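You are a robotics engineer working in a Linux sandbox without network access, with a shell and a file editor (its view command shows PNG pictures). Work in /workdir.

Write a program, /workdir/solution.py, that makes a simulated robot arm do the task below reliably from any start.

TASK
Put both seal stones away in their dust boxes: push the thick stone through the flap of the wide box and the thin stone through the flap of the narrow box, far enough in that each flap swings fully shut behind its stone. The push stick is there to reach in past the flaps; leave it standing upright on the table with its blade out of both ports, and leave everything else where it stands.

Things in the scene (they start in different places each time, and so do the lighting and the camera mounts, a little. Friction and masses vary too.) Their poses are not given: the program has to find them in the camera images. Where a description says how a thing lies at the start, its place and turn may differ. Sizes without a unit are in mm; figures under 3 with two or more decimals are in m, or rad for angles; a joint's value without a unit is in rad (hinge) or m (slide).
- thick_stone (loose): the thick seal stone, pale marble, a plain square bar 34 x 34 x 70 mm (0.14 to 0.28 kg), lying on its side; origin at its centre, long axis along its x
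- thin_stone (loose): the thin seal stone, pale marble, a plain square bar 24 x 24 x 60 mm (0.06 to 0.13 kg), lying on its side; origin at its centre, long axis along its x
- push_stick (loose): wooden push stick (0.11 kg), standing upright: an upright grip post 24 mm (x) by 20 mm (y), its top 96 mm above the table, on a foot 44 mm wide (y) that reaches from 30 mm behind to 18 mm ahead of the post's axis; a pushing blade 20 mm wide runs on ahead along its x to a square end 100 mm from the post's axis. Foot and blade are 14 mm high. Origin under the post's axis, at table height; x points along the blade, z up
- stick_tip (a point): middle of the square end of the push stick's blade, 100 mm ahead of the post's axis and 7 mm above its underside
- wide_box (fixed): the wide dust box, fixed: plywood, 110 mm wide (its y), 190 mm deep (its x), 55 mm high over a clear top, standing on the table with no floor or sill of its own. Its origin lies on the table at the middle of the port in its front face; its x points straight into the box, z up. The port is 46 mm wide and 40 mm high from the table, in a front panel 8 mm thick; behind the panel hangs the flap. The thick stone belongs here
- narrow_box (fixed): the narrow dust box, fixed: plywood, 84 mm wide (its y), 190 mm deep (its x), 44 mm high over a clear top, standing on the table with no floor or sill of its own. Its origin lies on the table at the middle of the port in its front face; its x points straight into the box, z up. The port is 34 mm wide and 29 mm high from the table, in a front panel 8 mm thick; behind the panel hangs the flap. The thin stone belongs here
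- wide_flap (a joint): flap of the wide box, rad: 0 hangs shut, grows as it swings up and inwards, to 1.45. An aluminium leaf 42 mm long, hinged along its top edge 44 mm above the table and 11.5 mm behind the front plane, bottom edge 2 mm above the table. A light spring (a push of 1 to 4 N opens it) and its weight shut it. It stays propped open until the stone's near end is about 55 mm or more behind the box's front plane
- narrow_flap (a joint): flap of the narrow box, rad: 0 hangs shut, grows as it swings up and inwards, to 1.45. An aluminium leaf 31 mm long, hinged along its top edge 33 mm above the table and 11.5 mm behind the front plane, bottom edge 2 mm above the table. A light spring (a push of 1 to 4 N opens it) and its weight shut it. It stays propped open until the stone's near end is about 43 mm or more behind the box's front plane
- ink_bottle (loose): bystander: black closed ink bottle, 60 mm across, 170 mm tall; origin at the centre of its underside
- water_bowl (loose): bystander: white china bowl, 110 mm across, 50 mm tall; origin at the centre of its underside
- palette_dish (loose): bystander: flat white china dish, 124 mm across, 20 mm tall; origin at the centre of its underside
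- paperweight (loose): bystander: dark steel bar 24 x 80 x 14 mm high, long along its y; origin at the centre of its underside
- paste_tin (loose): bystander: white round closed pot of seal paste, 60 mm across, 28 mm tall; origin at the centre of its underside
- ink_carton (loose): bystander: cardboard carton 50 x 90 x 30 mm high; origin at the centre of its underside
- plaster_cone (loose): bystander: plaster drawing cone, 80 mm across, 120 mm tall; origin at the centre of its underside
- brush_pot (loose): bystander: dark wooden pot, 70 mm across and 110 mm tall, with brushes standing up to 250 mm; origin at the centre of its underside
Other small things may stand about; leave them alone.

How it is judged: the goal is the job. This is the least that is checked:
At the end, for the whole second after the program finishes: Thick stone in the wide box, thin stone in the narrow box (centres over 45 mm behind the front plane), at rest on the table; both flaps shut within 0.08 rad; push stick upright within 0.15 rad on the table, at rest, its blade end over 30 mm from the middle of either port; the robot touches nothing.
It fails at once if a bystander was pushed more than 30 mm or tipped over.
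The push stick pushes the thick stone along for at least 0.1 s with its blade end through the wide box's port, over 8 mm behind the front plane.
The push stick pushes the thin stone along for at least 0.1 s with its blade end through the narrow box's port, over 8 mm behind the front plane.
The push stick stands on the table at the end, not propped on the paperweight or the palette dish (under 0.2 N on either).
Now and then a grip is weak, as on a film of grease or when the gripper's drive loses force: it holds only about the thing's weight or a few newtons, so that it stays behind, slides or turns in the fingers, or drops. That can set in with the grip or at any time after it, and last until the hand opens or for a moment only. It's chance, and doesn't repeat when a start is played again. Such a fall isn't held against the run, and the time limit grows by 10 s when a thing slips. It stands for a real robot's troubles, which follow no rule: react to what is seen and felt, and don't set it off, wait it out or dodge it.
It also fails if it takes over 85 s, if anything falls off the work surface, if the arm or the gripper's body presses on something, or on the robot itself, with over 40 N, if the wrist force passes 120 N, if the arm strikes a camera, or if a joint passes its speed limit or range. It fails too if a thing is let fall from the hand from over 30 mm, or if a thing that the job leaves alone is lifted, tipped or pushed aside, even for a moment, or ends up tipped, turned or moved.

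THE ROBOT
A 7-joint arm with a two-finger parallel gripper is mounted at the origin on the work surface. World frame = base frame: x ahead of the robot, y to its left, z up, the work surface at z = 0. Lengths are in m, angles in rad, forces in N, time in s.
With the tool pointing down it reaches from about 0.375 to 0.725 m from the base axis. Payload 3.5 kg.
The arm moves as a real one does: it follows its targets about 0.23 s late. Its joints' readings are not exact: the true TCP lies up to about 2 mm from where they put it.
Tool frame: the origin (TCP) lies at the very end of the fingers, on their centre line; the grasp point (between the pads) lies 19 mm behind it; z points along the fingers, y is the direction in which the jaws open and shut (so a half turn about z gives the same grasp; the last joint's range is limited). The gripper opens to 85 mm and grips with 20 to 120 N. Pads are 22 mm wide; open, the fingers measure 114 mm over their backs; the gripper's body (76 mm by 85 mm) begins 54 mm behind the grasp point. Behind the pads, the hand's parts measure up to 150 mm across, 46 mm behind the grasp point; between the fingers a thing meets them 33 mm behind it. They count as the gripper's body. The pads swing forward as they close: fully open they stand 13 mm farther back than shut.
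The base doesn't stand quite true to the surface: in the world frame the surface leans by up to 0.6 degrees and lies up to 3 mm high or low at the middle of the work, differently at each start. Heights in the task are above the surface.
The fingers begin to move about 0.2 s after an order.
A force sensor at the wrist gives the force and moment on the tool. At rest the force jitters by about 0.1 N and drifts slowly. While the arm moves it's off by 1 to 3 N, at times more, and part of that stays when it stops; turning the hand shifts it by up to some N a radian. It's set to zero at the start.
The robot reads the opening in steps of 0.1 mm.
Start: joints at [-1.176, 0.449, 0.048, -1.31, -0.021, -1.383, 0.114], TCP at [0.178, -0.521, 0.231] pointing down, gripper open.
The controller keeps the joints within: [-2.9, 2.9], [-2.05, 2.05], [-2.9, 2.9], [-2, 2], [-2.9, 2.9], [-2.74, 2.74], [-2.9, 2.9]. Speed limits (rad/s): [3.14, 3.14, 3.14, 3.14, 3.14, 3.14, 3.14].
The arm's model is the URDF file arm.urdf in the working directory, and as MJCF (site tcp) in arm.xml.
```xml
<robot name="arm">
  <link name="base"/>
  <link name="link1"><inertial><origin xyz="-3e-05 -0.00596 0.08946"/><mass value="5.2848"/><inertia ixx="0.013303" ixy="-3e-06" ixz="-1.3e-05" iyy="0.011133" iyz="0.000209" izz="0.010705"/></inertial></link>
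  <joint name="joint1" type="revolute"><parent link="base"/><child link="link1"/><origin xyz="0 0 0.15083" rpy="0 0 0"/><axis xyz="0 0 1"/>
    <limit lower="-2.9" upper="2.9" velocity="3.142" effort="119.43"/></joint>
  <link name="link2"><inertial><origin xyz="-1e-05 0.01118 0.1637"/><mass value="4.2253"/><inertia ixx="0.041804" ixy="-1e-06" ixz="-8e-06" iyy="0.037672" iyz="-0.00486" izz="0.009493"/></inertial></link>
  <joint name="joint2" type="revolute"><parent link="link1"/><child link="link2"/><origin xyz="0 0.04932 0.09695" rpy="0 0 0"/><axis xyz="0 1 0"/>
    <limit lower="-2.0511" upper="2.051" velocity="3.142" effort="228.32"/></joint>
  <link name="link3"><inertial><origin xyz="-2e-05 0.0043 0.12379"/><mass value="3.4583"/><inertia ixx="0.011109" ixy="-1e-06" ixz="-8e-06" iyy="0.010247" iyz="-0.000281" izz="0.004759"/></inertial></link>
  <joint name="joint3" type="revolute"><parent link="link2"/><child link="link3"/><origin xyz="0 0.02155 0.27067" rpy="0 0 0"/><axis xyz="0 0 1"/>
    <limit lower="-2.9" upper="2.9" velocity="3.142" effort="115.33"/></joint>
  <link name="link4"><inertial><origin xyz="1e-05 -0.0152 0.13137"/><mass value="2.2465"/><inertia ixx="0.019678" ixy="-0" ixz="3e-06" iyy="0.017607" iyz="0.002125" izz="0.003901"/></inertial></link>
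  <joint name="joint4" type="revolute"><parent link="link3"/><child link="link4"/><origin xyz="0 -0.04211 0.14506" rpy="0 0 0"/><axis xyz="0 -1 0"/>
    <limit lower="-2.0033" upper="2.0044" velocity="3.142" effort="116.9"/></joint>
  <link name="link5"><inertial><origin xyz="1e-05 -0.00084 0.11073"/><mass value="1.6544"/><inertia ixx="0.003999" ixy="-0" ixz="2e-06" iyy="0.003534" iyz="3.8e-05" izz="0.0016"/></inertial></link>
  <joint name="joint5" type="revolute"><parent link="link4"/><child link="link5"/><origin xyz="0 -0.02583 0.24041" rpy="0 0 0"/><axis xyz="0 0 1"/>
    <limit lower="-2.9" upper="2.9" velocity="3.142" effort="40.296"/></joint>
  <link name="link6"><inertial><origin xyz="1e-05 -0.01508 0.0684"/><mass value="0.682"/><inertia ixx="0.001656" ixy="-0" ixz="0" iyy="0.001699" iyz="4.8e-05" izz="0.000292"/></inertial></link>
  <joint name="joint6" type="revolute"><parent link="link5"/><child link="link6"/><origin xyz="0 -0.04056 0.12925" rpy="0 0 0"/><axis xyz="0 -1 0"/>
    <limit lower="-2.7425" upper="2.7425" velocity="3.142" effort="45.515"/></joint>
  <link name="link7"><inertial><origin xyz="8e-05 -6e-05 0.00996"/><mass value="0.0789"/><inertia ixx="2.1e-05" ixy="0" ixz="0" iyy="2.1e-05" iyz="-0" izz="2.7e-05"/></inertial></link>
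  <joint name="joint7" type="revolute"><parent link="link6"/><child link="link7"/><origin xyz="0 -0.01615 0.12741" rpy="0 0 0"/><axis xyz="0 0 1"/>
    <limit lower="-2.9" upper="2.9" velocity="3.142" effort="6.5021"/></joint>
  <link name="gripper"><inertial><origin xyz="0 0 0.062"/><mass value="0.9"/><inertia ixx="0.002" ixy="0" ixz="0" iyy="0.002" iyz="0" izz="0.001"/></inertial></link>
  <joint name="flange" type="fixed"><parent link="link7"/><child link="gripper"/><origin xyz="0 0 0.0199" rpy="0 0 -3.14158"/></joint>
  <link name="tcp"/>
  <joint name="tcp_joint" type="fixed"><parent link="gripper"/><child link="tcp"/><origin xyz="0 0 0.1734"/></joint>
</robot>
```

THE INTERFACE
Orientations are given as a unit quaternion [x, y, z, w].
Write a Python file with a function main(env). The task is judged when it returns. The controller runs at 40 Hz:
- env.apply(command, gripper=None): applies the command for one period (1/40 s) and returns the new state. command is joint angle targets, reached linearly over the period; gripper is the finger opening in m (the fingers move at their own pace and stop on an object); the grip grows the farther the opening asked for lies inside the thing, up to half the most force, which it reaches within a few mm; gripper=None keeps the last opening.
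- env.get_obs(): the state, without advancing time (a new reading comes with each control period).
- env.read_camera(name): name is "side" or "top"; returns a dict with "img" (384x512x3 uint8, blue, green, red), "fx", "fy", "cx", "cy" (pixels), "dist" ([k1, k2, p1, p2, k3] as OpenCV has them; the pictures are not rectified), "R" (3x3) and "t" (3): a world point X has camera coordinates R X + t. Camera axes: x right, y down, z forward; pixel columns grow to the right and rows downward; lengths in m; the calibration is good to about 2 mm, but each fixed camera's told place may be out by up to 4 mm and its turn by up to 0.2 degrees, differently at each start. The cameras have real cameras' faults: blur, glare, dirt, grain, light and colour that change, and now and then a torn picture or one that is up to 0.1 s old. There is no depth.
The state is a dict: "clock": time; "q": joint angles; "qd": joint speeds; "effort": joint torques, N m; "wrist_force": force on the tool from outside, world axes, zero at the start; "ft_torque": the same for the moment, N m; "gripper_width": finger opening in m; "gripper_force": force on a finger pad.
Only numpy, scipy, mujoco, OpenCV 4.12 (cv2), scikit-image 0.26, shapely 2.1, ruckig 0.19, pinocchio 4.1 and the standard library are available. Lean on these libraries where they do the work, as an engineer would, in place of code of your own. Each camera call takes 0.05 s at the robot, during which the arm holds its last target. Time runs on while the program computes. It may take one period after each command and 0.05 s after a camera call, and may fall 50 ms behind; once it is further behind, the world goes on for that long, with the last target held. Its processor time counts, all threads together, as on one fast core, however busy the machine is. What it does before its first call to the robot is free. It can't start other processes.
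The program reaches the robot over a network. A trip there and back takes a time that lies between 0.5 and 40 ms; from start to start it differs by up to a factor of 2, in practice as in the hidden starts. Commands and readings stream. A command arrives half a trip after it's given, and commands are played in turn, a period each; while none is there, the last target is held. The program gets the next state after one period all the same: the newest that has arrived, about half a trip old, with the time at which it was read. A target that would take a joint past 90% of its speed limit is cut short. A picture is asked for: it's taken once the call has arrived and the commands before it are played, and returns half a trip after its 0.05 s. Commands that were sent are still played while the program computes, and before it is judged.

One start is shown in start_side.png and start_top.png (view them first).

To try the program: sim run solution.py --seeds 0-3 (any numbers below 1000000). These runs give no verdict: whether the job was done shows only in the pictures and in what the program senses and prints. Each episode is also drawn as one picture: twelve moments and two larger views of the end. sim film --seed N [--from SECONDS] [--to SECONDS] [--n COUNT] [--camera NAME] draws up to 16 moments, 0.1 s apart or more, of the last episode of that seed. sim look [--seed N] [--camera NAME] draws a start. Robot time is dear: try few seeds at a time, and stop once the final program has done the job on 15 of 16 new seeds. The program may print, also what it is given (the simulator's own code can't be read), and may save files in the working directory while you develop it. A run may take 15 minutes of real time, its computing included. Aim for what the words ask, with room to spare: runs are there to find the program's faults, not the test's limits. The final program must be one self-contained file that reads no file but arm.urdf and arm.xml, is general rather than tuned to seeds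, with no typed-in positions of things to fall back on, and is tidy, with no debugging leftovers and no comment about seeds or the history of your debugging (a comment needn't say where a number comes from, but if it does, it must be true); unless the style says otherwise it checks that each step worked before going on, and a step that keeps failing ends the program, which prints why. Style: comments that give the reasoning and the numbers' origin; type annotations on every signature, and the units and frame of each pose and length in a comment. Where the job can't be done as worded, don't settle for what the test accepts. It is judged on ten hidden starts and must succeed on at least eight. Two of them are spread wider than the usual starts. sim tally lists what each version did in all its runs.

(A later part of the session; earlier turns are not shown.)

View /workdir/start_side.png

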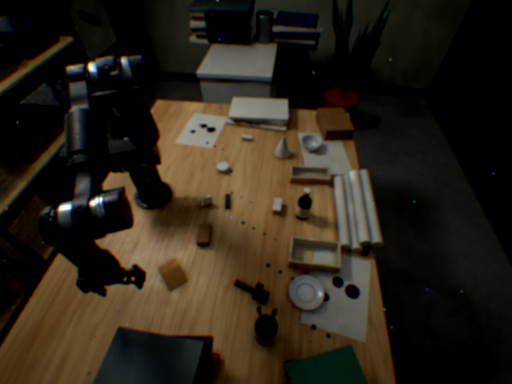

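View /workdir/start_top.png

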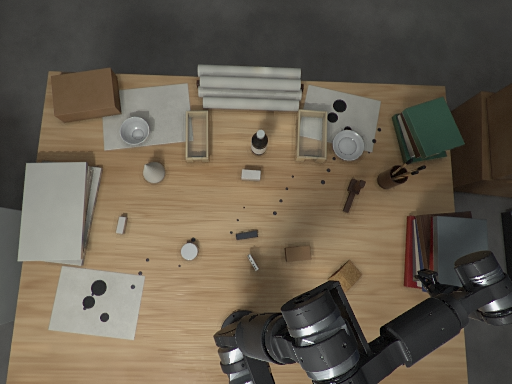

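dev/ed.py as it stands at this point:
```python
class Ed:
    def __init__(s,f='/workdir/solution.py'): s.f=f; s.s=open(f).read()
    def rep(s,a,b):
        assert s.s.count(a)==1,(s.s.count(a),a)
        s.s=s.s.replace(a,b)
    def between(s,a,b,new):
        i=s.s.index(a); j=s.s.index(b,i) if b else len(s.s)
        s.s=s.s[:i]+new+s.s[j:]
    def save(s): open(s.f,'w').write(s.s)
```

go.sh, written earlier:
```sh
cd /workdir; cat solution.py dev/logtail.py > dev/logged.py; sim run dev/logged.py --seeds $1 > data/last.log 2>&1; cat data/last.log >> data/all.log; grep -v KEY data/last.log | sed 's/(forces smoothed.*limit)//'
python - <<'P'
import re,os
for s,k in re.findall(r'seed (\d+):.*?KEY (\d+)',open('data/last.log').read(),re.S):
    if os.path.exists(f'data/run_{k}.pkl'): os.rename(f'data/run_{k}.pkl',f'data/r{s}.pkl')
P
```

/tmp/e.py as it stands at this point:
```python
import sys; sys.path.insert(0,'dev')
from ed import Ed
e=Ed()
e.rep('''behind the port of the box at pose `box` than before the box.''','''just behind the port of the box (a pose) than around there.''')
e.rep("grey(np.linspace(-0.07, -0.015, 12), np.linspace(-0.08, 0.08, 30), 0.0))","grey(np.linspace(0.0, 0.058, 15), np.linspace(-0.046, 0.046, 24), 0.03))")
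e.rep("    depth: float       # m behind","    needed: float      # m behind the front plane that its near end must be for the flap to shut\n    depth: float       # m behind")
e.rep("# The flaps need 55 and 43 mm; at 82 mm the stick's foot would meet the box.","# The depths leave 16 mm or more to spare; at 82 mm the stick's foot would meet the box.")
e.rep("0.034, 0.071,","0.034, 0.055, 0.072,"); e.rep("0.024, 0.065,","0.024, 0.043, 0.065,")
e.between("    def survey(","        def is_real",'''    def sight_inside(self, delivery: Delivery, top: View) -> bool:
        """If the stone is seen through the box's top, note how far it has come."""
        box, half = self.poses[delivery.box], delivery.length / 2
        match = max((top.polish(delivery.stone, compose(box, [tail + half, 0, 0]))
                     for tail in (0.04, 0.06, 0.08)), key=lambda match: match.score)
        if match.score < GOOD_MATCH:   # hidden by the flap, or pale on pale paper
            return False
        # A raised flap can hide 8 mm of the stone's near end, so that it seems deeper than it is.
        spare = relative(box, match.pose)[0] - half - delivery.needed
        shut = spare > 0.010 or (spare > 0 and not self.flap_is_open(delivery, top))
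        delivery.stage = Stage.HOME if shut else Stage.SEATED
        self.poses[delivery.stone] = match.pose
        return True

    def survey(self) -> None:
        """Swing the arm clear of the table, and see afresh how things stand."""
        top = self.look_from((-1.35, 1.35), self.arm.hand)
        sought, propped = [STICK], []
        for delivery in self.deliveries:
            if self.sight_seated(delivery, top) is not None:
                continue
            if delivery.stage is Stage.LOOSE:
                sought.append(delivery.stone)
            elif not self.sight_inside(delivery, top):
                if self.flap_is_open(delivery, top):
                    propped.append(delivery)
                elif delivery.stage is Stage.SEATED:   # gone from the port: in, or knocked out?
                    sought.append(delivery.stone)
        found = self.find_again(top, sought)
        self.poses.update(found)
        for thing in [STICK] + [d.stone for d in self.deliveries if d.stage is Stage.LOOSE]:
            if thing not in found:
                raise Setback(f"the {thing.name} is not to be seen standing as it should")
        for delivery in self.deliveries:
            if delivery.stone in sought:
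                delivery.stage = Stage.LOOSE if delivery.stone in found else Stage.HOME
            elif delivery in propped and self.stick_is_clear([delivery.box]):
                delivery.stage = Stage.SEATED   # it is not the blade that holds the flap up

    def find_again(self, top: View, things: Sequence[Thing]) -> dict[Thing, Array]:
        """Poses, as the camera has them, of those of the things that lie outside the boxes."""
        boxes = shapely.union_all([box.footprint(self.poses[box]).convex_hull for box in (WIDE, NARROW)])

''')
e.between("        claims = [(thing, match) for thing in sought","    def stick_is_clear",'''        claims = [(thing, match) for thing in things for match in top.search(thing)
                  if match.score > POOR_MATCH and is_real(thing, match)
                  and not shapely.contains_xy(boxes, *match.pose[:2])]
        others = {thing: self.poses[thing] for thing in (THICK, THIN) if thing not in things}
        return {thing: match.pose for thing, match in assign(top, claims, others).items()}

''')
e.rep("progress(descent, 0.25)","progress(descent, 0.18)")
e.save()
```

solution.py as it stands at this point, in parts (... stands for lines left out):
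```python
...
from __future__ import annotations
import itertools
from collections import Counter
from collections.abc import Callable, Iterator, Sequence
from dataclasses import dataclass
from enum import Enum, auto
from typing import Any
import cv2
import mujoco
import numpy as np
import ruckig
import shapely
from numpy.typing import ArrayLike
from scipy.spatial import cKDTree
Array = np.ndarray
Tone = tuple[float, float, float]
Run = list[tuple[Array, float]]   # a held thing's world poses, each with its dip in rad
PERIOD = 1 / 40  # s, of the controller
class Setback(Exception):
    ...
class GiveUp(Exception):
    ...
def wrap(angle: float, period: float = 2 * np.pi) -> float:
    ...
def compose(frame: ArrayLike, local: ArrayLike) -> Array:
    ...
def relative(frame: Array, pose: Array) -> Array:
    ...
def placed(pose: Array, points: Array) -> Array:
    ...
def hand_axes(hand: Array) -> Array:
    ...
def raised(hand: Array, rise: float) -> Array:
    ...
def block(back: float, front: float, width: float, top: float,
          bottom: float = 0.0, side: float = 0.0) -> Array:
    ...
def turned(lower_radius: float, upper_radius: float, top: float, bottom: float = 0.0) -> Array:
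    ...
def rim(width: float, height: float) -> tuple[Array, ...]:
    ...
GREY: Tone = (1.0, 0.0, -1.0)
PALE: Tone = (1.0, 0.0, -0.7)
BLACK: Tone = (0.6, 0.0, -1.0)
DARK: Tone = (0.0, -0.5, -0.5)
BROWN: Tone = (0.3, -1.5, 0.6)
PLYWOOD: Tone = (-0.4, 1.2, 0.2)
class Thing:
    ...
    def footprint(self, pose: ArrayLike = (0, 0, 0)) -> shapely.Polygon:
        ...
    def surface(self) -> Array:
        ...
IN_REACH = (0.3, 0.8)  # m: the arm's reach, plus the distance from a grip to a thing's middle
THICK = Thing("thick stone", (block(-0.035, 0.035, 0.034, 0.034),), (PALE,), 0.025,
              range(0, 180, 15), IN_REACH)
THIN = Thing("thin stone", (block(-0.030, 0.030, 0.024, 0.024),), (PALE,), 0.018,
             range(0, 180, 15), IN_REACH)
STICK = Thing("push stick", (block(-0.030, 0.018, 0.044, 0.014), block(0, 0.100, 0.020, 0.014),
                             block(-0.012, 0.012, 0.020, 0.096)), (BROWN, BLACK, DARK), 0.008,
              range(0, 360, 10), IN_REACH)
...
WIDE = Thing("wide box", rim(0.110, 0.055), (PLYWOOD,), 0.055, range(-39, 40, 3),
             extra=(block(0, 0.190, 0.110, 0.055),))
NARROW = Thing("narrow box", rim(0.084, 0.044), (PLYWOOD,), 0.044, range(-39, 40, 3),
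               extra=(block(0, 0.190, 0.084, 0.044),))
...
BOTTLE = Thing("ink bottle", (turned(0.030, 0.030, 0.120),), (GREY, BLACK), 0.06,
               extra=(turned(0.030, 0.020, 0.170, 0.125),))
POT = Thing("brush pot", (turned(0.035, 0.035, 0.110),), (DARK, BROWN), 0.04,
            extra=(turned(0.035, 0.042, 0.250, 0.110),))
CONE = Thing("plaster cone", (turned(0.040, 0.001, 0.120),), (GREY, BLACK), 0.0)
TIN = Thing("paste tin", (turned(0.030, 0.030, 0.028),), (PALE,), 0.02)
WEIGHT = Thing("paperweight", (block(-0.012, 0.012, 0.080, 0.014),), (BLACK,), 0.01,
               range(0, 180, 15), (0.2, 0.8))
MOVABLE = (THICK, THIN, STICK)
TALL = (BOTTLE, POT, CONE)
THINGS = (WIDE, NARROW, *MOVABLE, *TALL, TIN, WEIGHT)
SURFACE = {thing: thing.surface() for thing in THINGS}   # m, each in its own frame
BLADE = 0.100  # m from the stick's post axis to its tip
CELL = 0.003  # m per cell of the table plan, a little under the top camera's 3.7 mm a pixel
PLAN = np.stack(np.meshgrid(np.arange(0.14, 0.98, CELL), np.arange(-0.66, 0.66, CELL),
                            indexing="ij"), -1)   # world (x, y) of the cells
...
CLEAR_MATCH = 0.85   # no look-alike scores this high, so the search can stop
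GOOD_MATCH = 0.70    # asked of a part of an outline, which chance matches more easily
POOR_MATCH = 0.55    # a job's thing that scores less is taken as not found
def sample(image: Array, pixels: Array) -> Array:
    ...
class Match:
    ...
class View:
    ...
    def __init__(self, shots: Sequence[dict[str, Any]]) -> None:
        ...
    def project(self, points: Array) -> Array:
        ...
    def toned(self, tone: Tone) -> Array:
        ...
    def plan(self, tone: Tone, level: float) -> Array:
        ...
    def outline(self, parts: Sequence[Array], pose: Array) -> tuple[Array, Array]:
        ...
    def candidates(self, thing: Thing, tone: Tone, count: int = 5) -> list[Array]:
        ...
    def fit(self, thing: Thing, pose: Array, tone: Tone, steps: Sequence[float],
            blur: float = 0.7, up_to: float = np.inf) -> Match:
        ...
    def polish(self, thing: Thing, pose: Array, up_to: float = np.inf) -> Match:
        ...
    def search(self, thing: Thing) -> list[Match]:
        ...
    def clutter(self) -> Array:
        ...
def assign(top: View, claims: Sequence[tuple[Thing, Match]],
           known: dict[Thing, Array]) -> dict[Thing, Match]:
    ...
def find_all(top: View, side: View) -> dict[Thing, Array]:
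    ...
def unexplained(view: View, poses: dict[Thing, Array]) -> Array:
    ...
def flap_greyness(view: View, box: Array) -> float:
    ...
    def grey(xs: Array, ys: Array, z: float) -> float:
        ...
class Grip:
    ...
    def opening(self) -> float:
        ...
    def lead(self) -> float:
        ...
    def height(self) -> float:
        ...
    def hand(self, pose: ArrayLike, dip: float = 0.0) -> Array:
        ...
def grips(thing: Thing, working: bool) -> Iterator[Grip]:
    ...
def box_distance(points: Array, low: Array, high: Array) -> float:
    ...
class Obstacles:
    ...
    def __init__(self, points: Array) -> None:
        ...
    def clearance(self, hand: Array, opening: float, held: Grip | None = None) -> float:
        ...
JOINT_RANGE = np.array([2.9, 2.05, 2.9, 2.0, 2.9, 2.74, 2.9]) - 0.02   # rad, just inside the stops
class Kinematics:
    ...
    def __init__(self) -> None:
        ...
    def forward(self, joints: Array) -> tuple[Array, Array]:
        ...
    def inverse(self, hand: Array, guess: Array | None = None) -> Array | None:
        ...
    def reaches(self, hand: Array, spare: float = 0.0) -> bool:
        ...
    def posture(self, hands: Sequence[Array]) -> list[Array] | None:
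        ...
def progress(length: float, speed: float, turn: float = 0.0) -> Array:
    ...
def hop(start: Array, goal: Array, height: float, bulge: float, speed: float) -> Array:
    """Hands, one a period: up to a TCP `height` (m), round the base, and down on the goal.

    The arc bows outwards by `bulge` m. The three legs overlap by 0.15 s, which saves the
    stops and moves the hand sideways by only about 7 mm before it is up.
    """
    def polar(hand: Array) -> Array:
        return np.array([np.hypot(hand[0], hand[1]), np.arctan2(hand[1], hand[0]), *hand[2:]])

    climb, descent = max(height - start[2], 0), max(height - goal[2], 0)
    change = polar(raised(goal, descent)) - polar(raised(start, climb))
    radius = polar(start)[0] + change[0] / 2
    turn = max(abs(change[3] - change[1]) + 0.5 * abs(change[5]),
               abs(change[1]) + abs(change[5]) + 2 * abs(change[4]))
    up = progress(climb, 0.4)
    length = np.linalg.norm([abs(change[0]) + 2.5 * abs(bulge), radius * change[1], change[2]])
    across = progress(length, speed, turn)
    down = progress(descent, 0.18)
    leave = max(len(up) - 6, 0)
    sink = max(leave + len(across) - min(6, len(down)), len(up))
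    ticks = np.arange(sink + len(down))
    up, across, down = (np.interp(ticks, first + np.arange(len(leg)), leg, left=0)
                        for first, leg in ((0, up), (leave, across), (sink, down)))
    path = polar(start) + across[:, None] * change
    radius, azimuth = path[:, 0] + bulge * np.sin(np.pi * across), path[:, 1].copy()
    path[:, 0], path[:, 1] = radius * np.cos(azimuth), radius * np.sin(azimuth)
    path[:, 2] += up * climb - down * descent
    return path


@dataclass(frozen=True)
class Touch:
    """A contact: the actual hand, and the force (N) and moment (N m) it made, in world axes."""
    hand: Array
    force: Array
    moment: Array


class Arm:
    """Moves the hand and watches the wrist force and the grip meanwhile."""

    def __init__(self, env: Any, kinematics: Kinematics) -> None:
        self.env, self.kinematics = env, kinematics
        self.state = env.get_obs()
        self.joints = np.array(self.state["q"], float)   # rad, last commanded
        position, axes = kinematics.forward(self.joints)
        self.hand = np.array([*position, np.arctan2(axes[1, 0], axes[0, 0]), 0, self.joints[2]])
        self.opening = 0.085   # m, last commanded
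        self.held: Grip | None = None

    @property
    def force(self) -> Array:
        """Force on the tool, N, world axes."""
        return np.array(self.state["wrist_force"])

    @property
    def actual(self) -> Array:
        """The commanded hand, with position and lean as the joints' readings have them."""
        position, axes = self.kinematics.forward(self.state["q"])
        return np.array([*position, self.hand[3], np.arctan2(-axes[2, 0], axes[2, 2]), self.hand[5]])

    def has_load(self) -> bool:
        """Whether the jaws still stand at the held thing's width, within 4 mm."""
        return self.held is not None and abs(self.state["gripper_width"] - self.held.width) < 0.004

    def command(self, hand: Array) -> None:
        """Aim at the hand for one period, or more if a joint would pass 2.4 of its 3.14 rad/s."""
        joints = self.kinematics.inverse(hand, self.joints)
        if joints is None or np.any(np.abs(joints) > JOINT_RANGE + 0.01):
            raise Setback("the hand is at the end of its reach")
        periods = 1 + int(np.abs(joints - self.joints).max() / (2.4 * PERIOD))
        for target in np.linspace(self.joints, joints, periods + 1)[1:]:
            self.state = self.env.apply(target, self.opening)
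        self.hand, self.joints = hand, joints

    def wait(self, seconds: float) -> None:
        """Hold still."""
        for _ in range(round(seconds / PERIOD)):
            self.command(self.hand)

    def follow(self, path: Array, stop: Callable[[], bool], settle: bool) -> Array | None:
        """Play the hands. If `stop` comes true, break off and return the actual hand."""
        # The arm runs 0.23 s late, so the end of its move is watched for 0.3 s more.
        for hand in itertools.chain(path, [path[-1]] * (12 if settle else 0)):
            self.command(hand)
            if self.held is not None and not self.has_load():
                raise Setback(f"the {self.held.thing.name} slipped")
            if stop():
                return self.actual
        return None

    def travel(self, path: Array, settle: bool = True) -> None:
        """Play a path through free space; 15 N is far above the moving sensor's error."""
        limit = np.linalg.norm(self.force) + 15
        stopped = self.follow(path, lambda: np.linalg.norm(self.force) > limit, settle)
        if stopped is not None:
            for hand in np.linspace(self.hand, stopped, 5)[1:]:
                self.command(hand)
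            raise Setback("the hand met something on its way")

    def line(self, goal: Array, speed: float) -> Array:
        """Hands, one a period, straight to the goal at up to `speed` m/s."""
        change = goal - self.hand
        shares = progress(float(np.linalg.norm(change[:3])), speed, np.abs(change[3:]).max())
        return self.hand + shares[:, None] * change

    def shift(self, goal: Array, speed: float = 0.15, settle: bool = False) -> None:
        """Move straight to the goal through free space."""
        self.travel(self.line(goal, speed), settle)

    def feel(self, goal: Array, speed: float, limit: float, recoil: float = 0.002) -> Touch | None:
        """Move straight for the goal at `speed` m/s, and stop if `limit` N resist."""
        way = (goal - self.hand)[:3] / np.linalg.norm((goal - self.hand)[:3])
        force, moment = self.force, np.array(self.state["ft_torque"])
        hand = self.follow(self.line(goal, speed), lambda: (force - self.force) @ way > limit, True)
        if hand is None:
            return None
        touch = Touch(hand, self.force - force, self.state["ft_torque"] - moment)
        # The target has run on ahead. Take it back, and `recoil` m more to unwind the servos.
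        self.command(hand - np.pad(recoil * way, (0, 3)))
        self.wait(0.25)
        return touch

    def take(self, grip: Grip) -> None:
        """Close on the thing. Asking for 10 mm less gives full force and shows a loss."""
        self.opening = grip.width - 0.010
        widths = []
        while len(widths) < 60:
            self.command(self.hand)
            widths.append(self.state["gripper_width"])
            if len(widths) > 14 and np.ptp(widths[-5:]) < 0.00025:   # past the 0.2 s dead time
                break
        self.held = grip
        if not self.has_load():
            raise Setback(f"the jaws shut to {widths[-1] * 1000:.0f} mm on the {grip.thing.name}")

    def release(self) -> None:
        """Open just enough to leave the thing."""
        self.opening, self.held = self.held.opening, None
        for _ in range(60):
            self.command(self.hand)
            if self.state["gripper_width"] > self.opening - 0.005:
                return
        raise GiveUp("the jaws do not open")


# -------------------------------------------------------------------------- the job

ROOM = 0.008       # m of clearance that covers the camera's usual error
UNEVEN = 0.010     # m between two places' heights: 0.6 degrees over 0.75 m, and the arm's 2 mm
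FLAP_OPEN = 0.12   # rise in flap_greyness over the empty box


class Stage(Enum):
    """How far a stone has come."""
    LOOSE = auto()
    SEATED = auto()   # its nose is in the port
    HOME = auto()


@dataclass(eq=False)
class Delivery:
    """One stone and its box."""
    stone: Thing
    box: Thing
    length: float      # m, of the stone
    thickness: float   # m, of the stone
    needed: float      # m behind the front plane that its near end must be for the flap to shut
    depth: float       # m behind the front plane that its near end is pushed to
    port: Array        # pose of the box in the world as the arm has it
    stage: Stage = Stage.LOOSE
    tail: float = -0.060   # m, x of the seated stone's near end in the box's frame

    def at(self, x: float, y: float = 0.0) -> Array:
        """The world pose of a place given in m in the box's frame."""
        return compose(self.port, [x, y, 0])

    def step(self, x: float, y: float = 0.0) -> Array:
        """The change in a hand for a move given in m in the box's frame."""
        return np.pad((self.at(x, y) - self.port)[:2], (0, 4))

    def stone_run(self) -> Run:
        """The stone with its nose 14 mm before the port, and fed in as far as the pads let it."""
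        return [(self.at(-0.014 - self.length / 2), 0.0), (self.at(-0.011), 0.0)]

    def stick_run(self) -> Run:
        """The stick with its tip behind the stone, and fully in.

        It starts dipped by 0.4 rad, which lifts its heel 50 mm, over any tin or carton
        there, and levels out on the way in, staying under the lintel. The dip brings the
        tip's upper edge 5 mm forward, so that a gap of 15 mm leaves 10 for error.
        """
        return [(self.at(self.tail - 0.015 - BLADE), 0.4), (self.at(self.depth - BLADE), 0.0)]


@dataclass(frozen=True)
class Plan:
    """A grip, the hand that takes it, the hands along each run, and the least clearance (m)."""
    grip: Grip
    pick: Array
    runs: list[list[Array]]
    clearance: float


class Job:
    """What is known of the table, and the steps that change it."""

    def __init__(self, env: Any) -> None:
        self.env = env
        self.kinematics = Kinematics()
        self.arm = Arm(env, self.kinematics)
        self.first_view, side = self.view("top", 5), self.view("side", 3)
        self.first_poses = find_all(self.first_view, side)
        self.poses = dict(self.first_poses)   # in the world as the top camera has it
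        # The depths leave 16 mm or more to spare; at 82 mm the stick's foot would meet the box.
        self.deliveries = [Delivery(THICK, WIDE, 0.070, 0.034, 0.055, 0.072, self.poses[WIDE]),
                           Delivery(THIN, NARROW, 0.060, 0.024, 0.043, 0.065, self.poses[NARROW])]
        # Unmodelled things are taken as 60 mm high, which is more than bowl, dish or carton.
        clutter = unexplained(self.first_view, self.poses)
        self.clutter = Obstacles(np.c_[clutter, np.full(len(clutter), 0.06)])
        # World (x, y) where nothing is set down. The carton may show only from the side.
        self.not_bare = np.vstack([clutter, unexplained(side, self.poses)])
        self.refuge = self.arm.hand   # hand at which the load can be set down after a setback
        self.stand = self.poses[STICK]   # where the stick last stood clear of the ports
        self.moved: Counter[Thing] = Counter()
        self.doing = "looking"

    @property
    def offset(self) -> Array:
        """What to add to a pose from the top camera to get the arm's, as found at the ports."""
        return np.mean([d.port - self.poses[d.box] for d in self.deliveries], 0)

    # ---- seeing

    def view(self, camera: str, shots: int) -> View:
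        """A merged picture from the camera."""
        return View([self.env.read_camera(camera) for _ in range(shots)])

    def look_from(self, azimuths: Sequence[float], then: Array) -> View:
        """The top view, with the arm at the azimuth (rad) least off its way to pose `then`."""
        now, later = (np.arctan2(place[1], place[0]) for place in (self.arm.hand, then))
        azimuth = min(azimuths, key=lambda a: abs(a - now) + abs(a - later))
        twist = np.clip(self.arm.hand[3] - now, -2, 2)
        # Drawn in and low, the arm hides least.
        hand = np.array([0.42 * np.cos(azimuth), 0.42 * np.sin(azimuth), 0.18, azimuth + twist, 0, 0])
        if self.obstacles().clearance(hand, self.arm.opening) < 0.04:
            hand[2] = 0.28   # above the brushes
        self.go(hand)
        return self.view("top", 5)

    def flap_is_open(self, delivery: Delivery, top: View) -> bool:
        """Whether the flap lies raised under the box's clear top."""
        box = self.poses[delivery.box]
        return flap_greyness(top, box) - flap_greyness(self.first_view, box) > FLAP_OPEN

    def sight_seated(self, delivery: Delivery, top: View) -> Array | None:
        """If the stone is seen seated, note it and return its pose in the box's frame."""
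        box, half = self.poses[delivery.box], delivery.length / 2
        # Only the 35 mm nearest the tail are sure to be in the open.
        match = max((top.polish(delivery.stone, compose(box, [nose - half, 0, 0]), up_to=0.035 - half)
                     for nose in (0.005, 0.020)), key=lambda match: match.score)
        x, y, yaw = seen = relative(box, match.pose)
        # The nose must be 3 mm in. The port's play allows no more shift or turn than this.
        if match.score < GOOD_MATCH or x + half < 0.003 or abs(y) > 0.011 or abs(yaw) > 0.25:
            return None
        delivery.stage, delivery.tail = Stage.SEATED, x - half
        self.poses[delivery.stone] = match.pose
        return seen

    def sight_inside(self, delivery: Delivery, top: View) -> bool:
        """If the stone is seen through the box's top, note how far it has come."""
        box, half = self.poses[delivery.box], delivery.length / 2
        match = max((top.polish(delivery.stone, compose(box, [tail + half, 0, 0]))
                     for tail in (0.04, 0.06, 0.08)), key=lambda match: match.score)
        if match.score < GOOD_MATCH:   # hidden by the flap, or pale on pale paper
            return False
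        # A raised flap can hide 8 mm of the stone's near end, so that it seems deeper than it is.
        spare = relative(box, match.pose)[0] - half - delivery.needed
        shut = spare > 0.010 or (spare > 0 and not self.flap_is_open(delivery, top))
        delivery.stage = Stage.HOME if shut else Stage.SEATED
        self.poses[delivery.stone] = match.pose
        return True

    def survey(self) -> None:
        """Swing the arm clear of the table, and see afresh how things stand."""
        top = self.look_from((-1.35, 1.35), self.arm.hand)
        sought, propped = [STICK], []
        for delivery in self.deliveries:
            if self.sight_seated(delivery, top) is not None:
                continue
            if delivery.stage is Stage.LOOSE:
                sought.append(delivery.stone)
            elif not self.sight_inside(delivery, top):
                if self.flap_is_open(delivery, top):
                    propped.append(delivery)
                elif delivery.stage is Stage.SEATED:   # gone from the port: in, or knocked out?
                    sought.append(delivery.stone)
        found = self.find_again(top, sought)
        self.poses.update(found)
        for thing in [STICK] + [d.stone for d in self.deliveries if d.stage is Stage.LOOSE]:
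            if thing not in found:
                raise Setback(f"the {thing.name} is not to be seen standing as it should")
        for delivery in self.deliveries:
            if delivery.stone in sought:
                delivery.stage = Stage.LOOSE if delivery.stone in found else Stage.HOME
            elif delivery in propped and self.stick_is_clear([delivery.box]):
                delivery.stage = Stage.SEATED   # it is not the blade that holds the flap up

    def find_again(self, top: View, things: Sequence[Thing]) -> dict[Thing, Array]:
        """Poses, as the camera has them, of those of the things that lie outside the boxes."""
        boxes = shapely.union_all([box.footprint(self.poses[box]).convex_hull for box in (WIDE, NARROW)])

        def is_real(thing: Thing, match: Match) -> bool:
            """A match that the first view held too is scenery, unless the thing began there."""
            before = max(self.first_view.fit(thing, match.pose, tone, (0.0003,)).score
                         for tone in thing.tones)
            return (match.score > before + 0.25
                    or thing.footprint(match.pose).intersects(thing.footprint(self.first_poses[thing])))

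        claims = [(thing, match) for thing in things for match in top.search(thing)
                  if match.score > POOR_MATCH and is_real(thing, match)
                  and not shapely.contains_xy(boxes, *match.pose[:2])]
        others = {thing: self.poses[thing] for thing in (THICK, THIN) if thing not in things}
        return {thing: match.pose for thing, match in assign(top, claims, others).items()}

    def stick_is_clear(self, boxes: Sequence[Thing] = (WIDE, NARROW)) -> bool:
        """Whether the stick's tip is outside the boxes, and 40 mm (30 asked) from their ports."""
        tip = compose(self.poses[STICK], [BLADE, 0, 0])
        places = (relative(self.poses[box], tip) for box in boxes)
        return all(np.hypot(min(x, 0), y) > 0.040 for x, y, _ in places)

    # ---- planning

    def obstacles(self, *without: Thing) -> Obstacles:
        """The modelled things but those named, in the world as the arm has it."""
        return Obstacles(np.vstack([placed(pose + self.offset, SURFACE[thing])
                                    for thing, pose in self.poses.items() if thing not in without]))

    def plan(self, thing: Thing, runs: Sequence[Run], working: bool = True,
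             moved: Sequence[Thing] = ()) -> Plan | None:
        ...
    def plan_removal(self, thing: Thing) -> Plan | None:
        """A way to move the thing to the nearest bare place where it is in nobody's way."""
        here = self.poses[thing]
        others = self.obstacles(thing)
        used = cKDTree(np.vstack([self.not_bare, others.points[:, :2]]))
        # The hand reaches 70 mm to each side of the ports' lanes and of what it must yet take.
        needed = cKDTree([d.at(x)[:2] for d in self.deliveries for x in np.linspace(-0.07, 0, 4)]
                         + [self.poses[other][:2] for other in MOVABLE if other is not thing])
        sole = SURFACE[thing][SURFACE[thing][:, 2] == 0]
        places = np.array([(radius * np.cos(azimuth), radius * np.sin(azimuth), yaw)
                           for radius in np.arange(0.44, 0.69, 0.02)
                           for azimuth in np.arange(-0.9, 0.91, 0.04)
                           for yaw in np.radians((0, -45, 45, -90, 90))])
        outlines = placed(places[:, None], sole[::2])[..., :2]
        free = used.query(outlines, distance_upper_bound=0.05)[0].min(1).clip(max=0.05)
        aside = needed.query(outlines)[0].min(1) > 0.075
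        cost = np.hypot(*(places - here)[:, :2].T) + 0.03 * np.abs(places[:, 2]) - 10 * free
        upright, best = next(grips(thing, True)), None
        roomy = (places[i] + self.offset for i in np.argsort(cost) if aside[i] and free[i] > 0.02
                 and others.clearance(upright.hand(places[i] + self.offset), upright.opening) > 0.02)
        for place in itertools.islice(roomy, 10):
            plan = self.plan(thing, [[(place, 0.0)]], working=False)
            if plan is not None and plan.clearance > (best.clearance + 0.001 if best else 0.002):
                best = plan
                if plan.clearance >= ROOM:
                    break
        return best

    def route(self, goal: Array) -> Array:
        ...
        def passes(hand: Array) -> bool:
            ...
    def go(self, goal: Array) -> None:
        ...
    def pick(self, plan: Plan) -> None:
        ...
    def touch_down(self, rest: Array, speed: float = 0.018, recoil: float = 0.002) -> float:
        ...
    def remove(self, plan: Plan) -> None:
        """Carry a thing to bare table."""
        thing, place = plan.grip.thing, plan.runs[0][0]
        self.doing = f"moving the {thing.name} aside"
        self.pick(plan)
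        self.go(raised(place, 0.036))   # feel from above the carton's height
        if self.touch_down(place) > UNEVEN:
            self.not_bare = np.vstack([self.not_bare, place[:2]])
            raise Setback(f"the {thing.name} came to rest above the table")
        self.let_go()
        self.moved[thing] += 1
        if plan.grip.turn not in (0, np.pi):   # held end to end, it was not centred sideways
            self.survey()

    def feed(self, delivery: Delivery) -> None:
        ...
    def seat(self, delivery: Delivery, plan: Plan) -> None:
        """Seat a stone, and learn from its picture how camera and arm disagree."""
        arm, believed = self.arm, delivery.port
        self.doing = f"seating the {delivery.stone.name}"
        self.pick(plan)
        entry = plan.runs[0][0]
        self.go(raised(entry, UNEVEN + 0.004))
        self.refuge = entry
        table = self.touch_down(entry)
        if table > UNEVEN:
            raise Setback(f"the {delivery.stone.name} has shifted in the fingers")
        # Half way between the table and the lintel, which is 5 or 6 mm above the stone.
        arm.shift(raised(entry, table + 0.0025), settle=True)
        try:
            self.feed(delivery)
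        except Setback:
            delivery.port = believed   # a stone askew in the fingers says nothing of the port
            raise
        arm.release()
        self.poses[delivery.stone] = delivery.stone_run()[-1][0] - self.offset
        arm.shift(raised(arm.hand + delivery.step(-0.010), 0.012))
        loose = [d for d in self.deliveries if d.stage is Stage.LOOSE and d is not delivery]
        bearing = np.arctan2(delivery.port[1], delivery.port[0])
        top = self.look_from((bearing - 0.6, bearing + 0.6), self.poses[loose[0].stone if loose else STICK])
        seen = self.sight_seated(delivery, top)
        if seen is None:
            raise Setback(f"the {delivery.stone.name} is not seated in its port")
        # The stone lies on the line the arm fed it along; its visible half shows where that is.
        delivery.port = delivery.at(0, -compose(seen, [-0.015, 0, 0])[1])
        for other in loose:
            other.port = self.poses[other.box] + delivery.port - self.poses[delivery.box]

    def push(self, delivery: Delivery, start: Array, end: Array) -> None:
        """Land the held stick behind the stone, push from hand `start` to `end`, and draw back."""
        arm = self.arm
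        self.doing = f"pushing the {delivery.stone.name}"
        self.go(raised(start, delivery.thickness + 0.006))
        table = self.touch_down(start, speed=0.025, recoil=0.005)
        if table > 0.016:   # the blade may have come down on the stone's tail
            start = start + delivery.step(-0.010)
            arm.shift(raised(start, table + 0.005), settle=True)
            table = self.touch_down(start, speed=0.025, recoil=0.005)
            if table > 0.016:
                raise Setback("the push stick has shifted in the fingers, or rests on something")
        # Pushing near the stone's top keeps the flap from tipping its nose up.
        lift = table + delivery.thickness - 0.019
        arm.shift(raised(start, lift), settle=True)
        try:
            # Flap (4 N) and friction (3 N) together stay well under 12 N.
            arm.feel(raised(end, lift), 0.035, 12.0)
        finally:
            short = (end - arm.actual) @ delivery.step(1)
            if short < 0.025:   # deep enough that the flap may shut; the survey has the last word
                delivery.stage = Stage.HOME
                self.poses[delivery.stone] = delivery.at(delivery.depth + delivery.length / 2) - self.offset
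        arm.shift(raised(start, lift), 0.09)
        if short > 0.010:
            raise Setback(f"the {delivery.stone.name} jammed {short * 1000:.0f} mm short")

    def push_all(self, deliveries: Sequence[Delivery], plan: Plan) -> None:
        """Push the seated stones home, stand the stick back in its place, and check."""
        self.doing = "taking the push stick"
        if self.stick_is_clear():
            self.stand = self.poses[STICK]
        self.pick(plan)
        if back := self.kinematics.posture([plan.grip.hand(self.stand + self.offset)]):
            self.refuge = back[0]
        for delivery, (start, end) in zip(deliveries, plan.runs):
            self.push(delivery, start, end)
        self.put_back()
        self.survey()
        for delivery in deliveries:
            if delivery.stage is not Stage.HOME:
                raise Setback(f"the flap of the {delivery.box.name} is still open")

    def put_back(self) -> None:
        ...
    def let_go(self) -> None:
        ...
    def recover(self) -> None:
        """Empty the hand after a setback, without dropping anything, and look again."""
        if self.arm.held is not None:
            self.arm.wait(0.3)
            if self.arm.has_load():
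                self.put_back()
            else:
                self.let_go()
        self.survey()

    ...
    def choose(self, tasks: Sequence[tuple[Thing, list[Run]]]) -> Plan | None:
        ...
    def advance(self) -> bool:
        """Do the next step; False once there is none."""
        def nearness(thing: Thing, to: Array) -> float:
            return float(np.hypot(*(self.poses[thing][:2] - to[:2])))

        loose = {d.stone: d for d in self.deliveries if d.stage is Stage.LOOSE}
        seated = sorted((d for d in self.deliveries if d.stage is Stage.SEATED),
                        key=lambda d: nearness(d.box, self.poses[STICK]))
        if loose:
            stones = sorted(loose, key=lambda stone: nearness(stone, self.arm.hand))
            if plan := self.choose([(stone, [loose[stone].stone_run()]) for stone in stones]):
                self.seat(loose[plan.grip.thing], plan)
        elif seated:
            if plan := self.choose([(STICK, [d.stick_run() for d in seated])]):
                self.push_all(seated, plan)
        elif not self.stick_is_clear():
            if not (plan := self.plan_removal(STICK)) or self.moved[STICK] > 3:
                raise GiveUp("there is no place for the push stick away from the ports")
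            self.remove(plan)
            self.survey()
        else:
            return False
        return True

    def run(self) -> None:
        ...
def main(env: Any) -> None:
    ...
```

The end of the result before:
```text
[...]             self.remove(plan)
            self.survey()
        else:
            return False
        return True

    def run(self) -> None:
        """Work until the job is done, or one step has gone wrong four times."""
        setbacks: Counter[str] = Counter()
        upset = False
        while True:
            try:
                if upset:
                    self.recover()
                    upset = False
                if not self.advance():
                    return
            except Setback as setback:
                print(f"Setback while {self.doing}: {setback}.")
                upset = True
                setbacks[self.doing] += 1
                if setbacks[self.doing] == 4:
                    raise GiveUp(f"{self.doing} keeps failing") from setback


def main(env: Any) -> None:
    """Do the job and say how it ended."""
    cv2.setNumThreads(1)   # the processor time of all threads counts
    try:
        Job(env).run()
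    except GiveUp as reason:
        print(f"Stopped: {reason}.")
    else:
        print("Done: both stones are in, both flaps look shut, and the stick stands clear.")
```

```bash
cd /workdir; cat > /tmp/e.py <<'E'
import sys; sys.path.insert(0,'dev')
from ed import Ed
e=Ed()
e.rep("FLAP_OPEN = 0.12   # rise in flap_greyness over the empty box","FLAP_OPEN = 0.07   # rise in flap_greyness: measured as up to 0.02 when shut, about 0.2 when open")
e.rep('''        top = self.look_from((-1.35, 1.35), self.arm.hand)
''','''        # A second look in a row is from the other side, in case the arm hid something.
        now = np.arctan2(self.arm.hand[1], self.arm.hand[0])
        top = self.look_from([a for a in (-1.35, 1.35) if abs(a - now) > 0.01], self.arm.hand)
''')
e.rep("        self.stand = self.poses[STICK]   # where the stick last stood clear of the ports\n",
"        self.way_out: Array | None = None   # hand to draw back to first, while the blade is in\n        self.stand = self.poses[STICK]   # the stick's pose at the start, or as last set aside\n")
e.rep('''        if self.stick_is_clear():
            self.stand = self.poses[STICK]
''','')
e.rep('''        self.moved[thing] += 1
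''','''        self.moved[thing] += 1
        if thing is STICK:
            self.stand = self.poses[STICK]
''')
e.rep('''        arm.shift(raised(start, lift), settle=True)
''','''        self.way_out = raised(start, lift)
        arm.shift(self.way_out, settle=True)
''')
e.rep('''        arm.shift(raised(start, lift), 0.09)
''','''        self.draw_back()
''')
e.rep('''    def push_all(''','''    def draw_back(self) -> None:
        """Take the blade out of the port, if it is in one, the way it went in."""
        if self.way_out is not None:
            self.arm.shift(self.way_out, 0.09)
            self.way_out = None

    def push_all(''')
e.rep('''            if self.arm.has_load():
                self.put_back()
            else:
''','''            if self.arm.has_load():
                self.draw_back()
                self.put_back()
            else:
                self.way_out = None
''')
e.rep('''        if seen is None:
''','''        if seen is None:   # then the last touch may not have been the fingers' either
            delivery.port = delivery.at(-relative(believed, delivery.port)[0])
''')
e.between("        elif not self.stick_is_clear():","            self.remove(plan)\n            self.survey()",'''        elif not self.stick_is_parked():
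            plan = self.plan(STICK, [[(self.stand + self.offset, 0.0)]], working=False)
            if plan is None or plan.clearance < 0.002 or nearness(STICK, self.stand) < 0.015:
                plan = self.plan_removal(STICK)
            if plan is None or self.moved[STICK] > 3:
                raise GiveUp("the push stick cannot be stood on bare table away from the ports")
''')
e.rep("    # ---- planning\n",'''    def stick_is_parked(self) -> bool:
        """Whether the stick is clear of the ports, and at its stand or else on bare table."""
        sole = placed(self.poses[STICK], SURFACE[STICK])[:, :2]
        at_stand = np.abs(sole - placed(self.stand, SURFACE[STICK])[:, :2]).max() < 0.012
        return self.stick_is_clear() and (at_stand or self.used(STICK).query(sole)[0].min() > 0.015)

    # ---- planning

    def used(self, without: Thing) -> cKDTree:
        """World (x, y) of all that is not bare table, but for the one thing."""
        return cKDTree(np.vstack([self.not_bare, self.obstacles(without).points[:, :2]]))
''')
e.rep("        used = cKDTree(np.vstack([self.not_bare, others.points[:, :2]]))\n","")
e.rep("free = used.query(","free = self.used(thing).query(")
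e.rep('''{grip.thing.name}")

    def release''','''{grip.thing.name}")
        if self.state["gripper_force"] < 20:   # N; a sound grip reads about 60
            raise Setback(f"the grip on the {grip.thing.name} is weak")

    def release''')
e.save()
E
python /tmp/e.py
cat > dev/fault.py <<'E'
# Test harness only: a miscalibrated top camera, and jaws eased open once, low down, during a push.
_rc=_Env.read_camera
def _rc2(s,n):
    c=dict(_rc(s,n))
    if n=='top': c['t']=np.array(c['t'])+np.array(c['R'])@np.array([0,0.006,0])
    return c
_Env.read_camera=_rc2
_st={'n':None}
_feel=Arm.feel
def _feel2(s,goal,speed,limit,*a,**k):
    if speed==0.035 and _st['n'] is None: _st['n']=0
    r=_feel(s,goal,speed,limit,*a,**k)
    if limit in (8.0,6.0): print('touch',limit,r and (r.hand[:3],r.force,r.moment[2]))
    return r
Arm.feel=_feel2
_ap=_Env.apply
def _ap2(s,q,g=None):
    if _st['n'] is not None and _st['n']>=0:
        _st['n']+=1
        if g>0.03: _st['n']=-1
        elif _st['n']>90:
            o=dict(_ap(s,q,0.021))
            if _st['n']>112: o['gripper_width']=0.01
            return o
    return _ap(s,q,g)
_Env.apply=_ap2
E
sed -i 's#dev/logtail.py >#dev/logtail.py $2 >#' dev/go.sh; bash dev/go.sh 11 dev/fault.py; cp $(grep -o '/workdir/pics/\S*' data/last.log) /tmp/f.png
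```

View /tmp/f.png

```text
seed 11: ran (52.82 s, 3.2 s of it while the program computed)
  peaks : {'wrist_N': 19.27, 'joint_speed': 0.73}
  printed:
    [4.2] pick seating the thick stone turn 0.0 tilt 0 clear 38 elbow -0.3 0.0
    [11.0] touch 8.0 (array([0.465 , 0.2202, 0.0112]), array([-8.8173,  2.0167,  1.2184]), np.float64(-0.1985121581147017))
    [12.5] touch 6.0 None
    [14.9] touch 8.0 (array([0.4806, 0.2215, 0.0115]), array([-9.6838,  2.4559,  2.0685]), np.float64(0.006140390911377334))
    [15.5] feed [5.9208 5.    ]
    [18.0] sight_seated [-0.0273 -0.0047 -0.0257]
    [20.5] pick seating the thin stone turn 0.0 tilt 0 clear 1000 elbow 0.0 0.0
    [26.5] touch 8.0 (array([ 0.5005, -0.2351,  0.0132]), array([-8.7342,  1.2401,  2.6602]), np.float64(0.004240871284830347))
    [27.1] feed [6.9737 9.1007]
    [29.6] sight_seated [-0.0204  0.002   0.0077]
    [32.6] pick taking the push stick turn 0.0 tilt 0 clear 7 elbow 0.0 0.0
    [41.0] Setback while pushing the thick stone: the push stick slipped.
    [43.6] flap_is_open (0.09, 'tail 21 (0.64)')
    [43.6] sight_seated [-0.0202  0.0021  0.0155]
    [43.6] Setback while pushing the thick stone: the push stick is not to be seen standing as it should.
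    [47.2] flap_is_open (0.09, 'tail 22 (0.56)')
    [47.2] sight_seated [-0.0202  0.0026  0.0309]
    [47.2] Setback while pushing the thick stone: the push stick is not to be seen standing as it should.
    [50.6] flap_is_open (0.1, 'tail 21 (0.66)')
    [50.6] sight_seated [-0.02    0.0021  0.0155]
    [50.6] Setback while pushing the thick stone: the push stick is not to be seen standing as it should.
    [50.6] Stopped: pushing the thick stone keeps failing.
seed 11 drawn, picture: /workdir/pics/film_41_11.png
1 run
```

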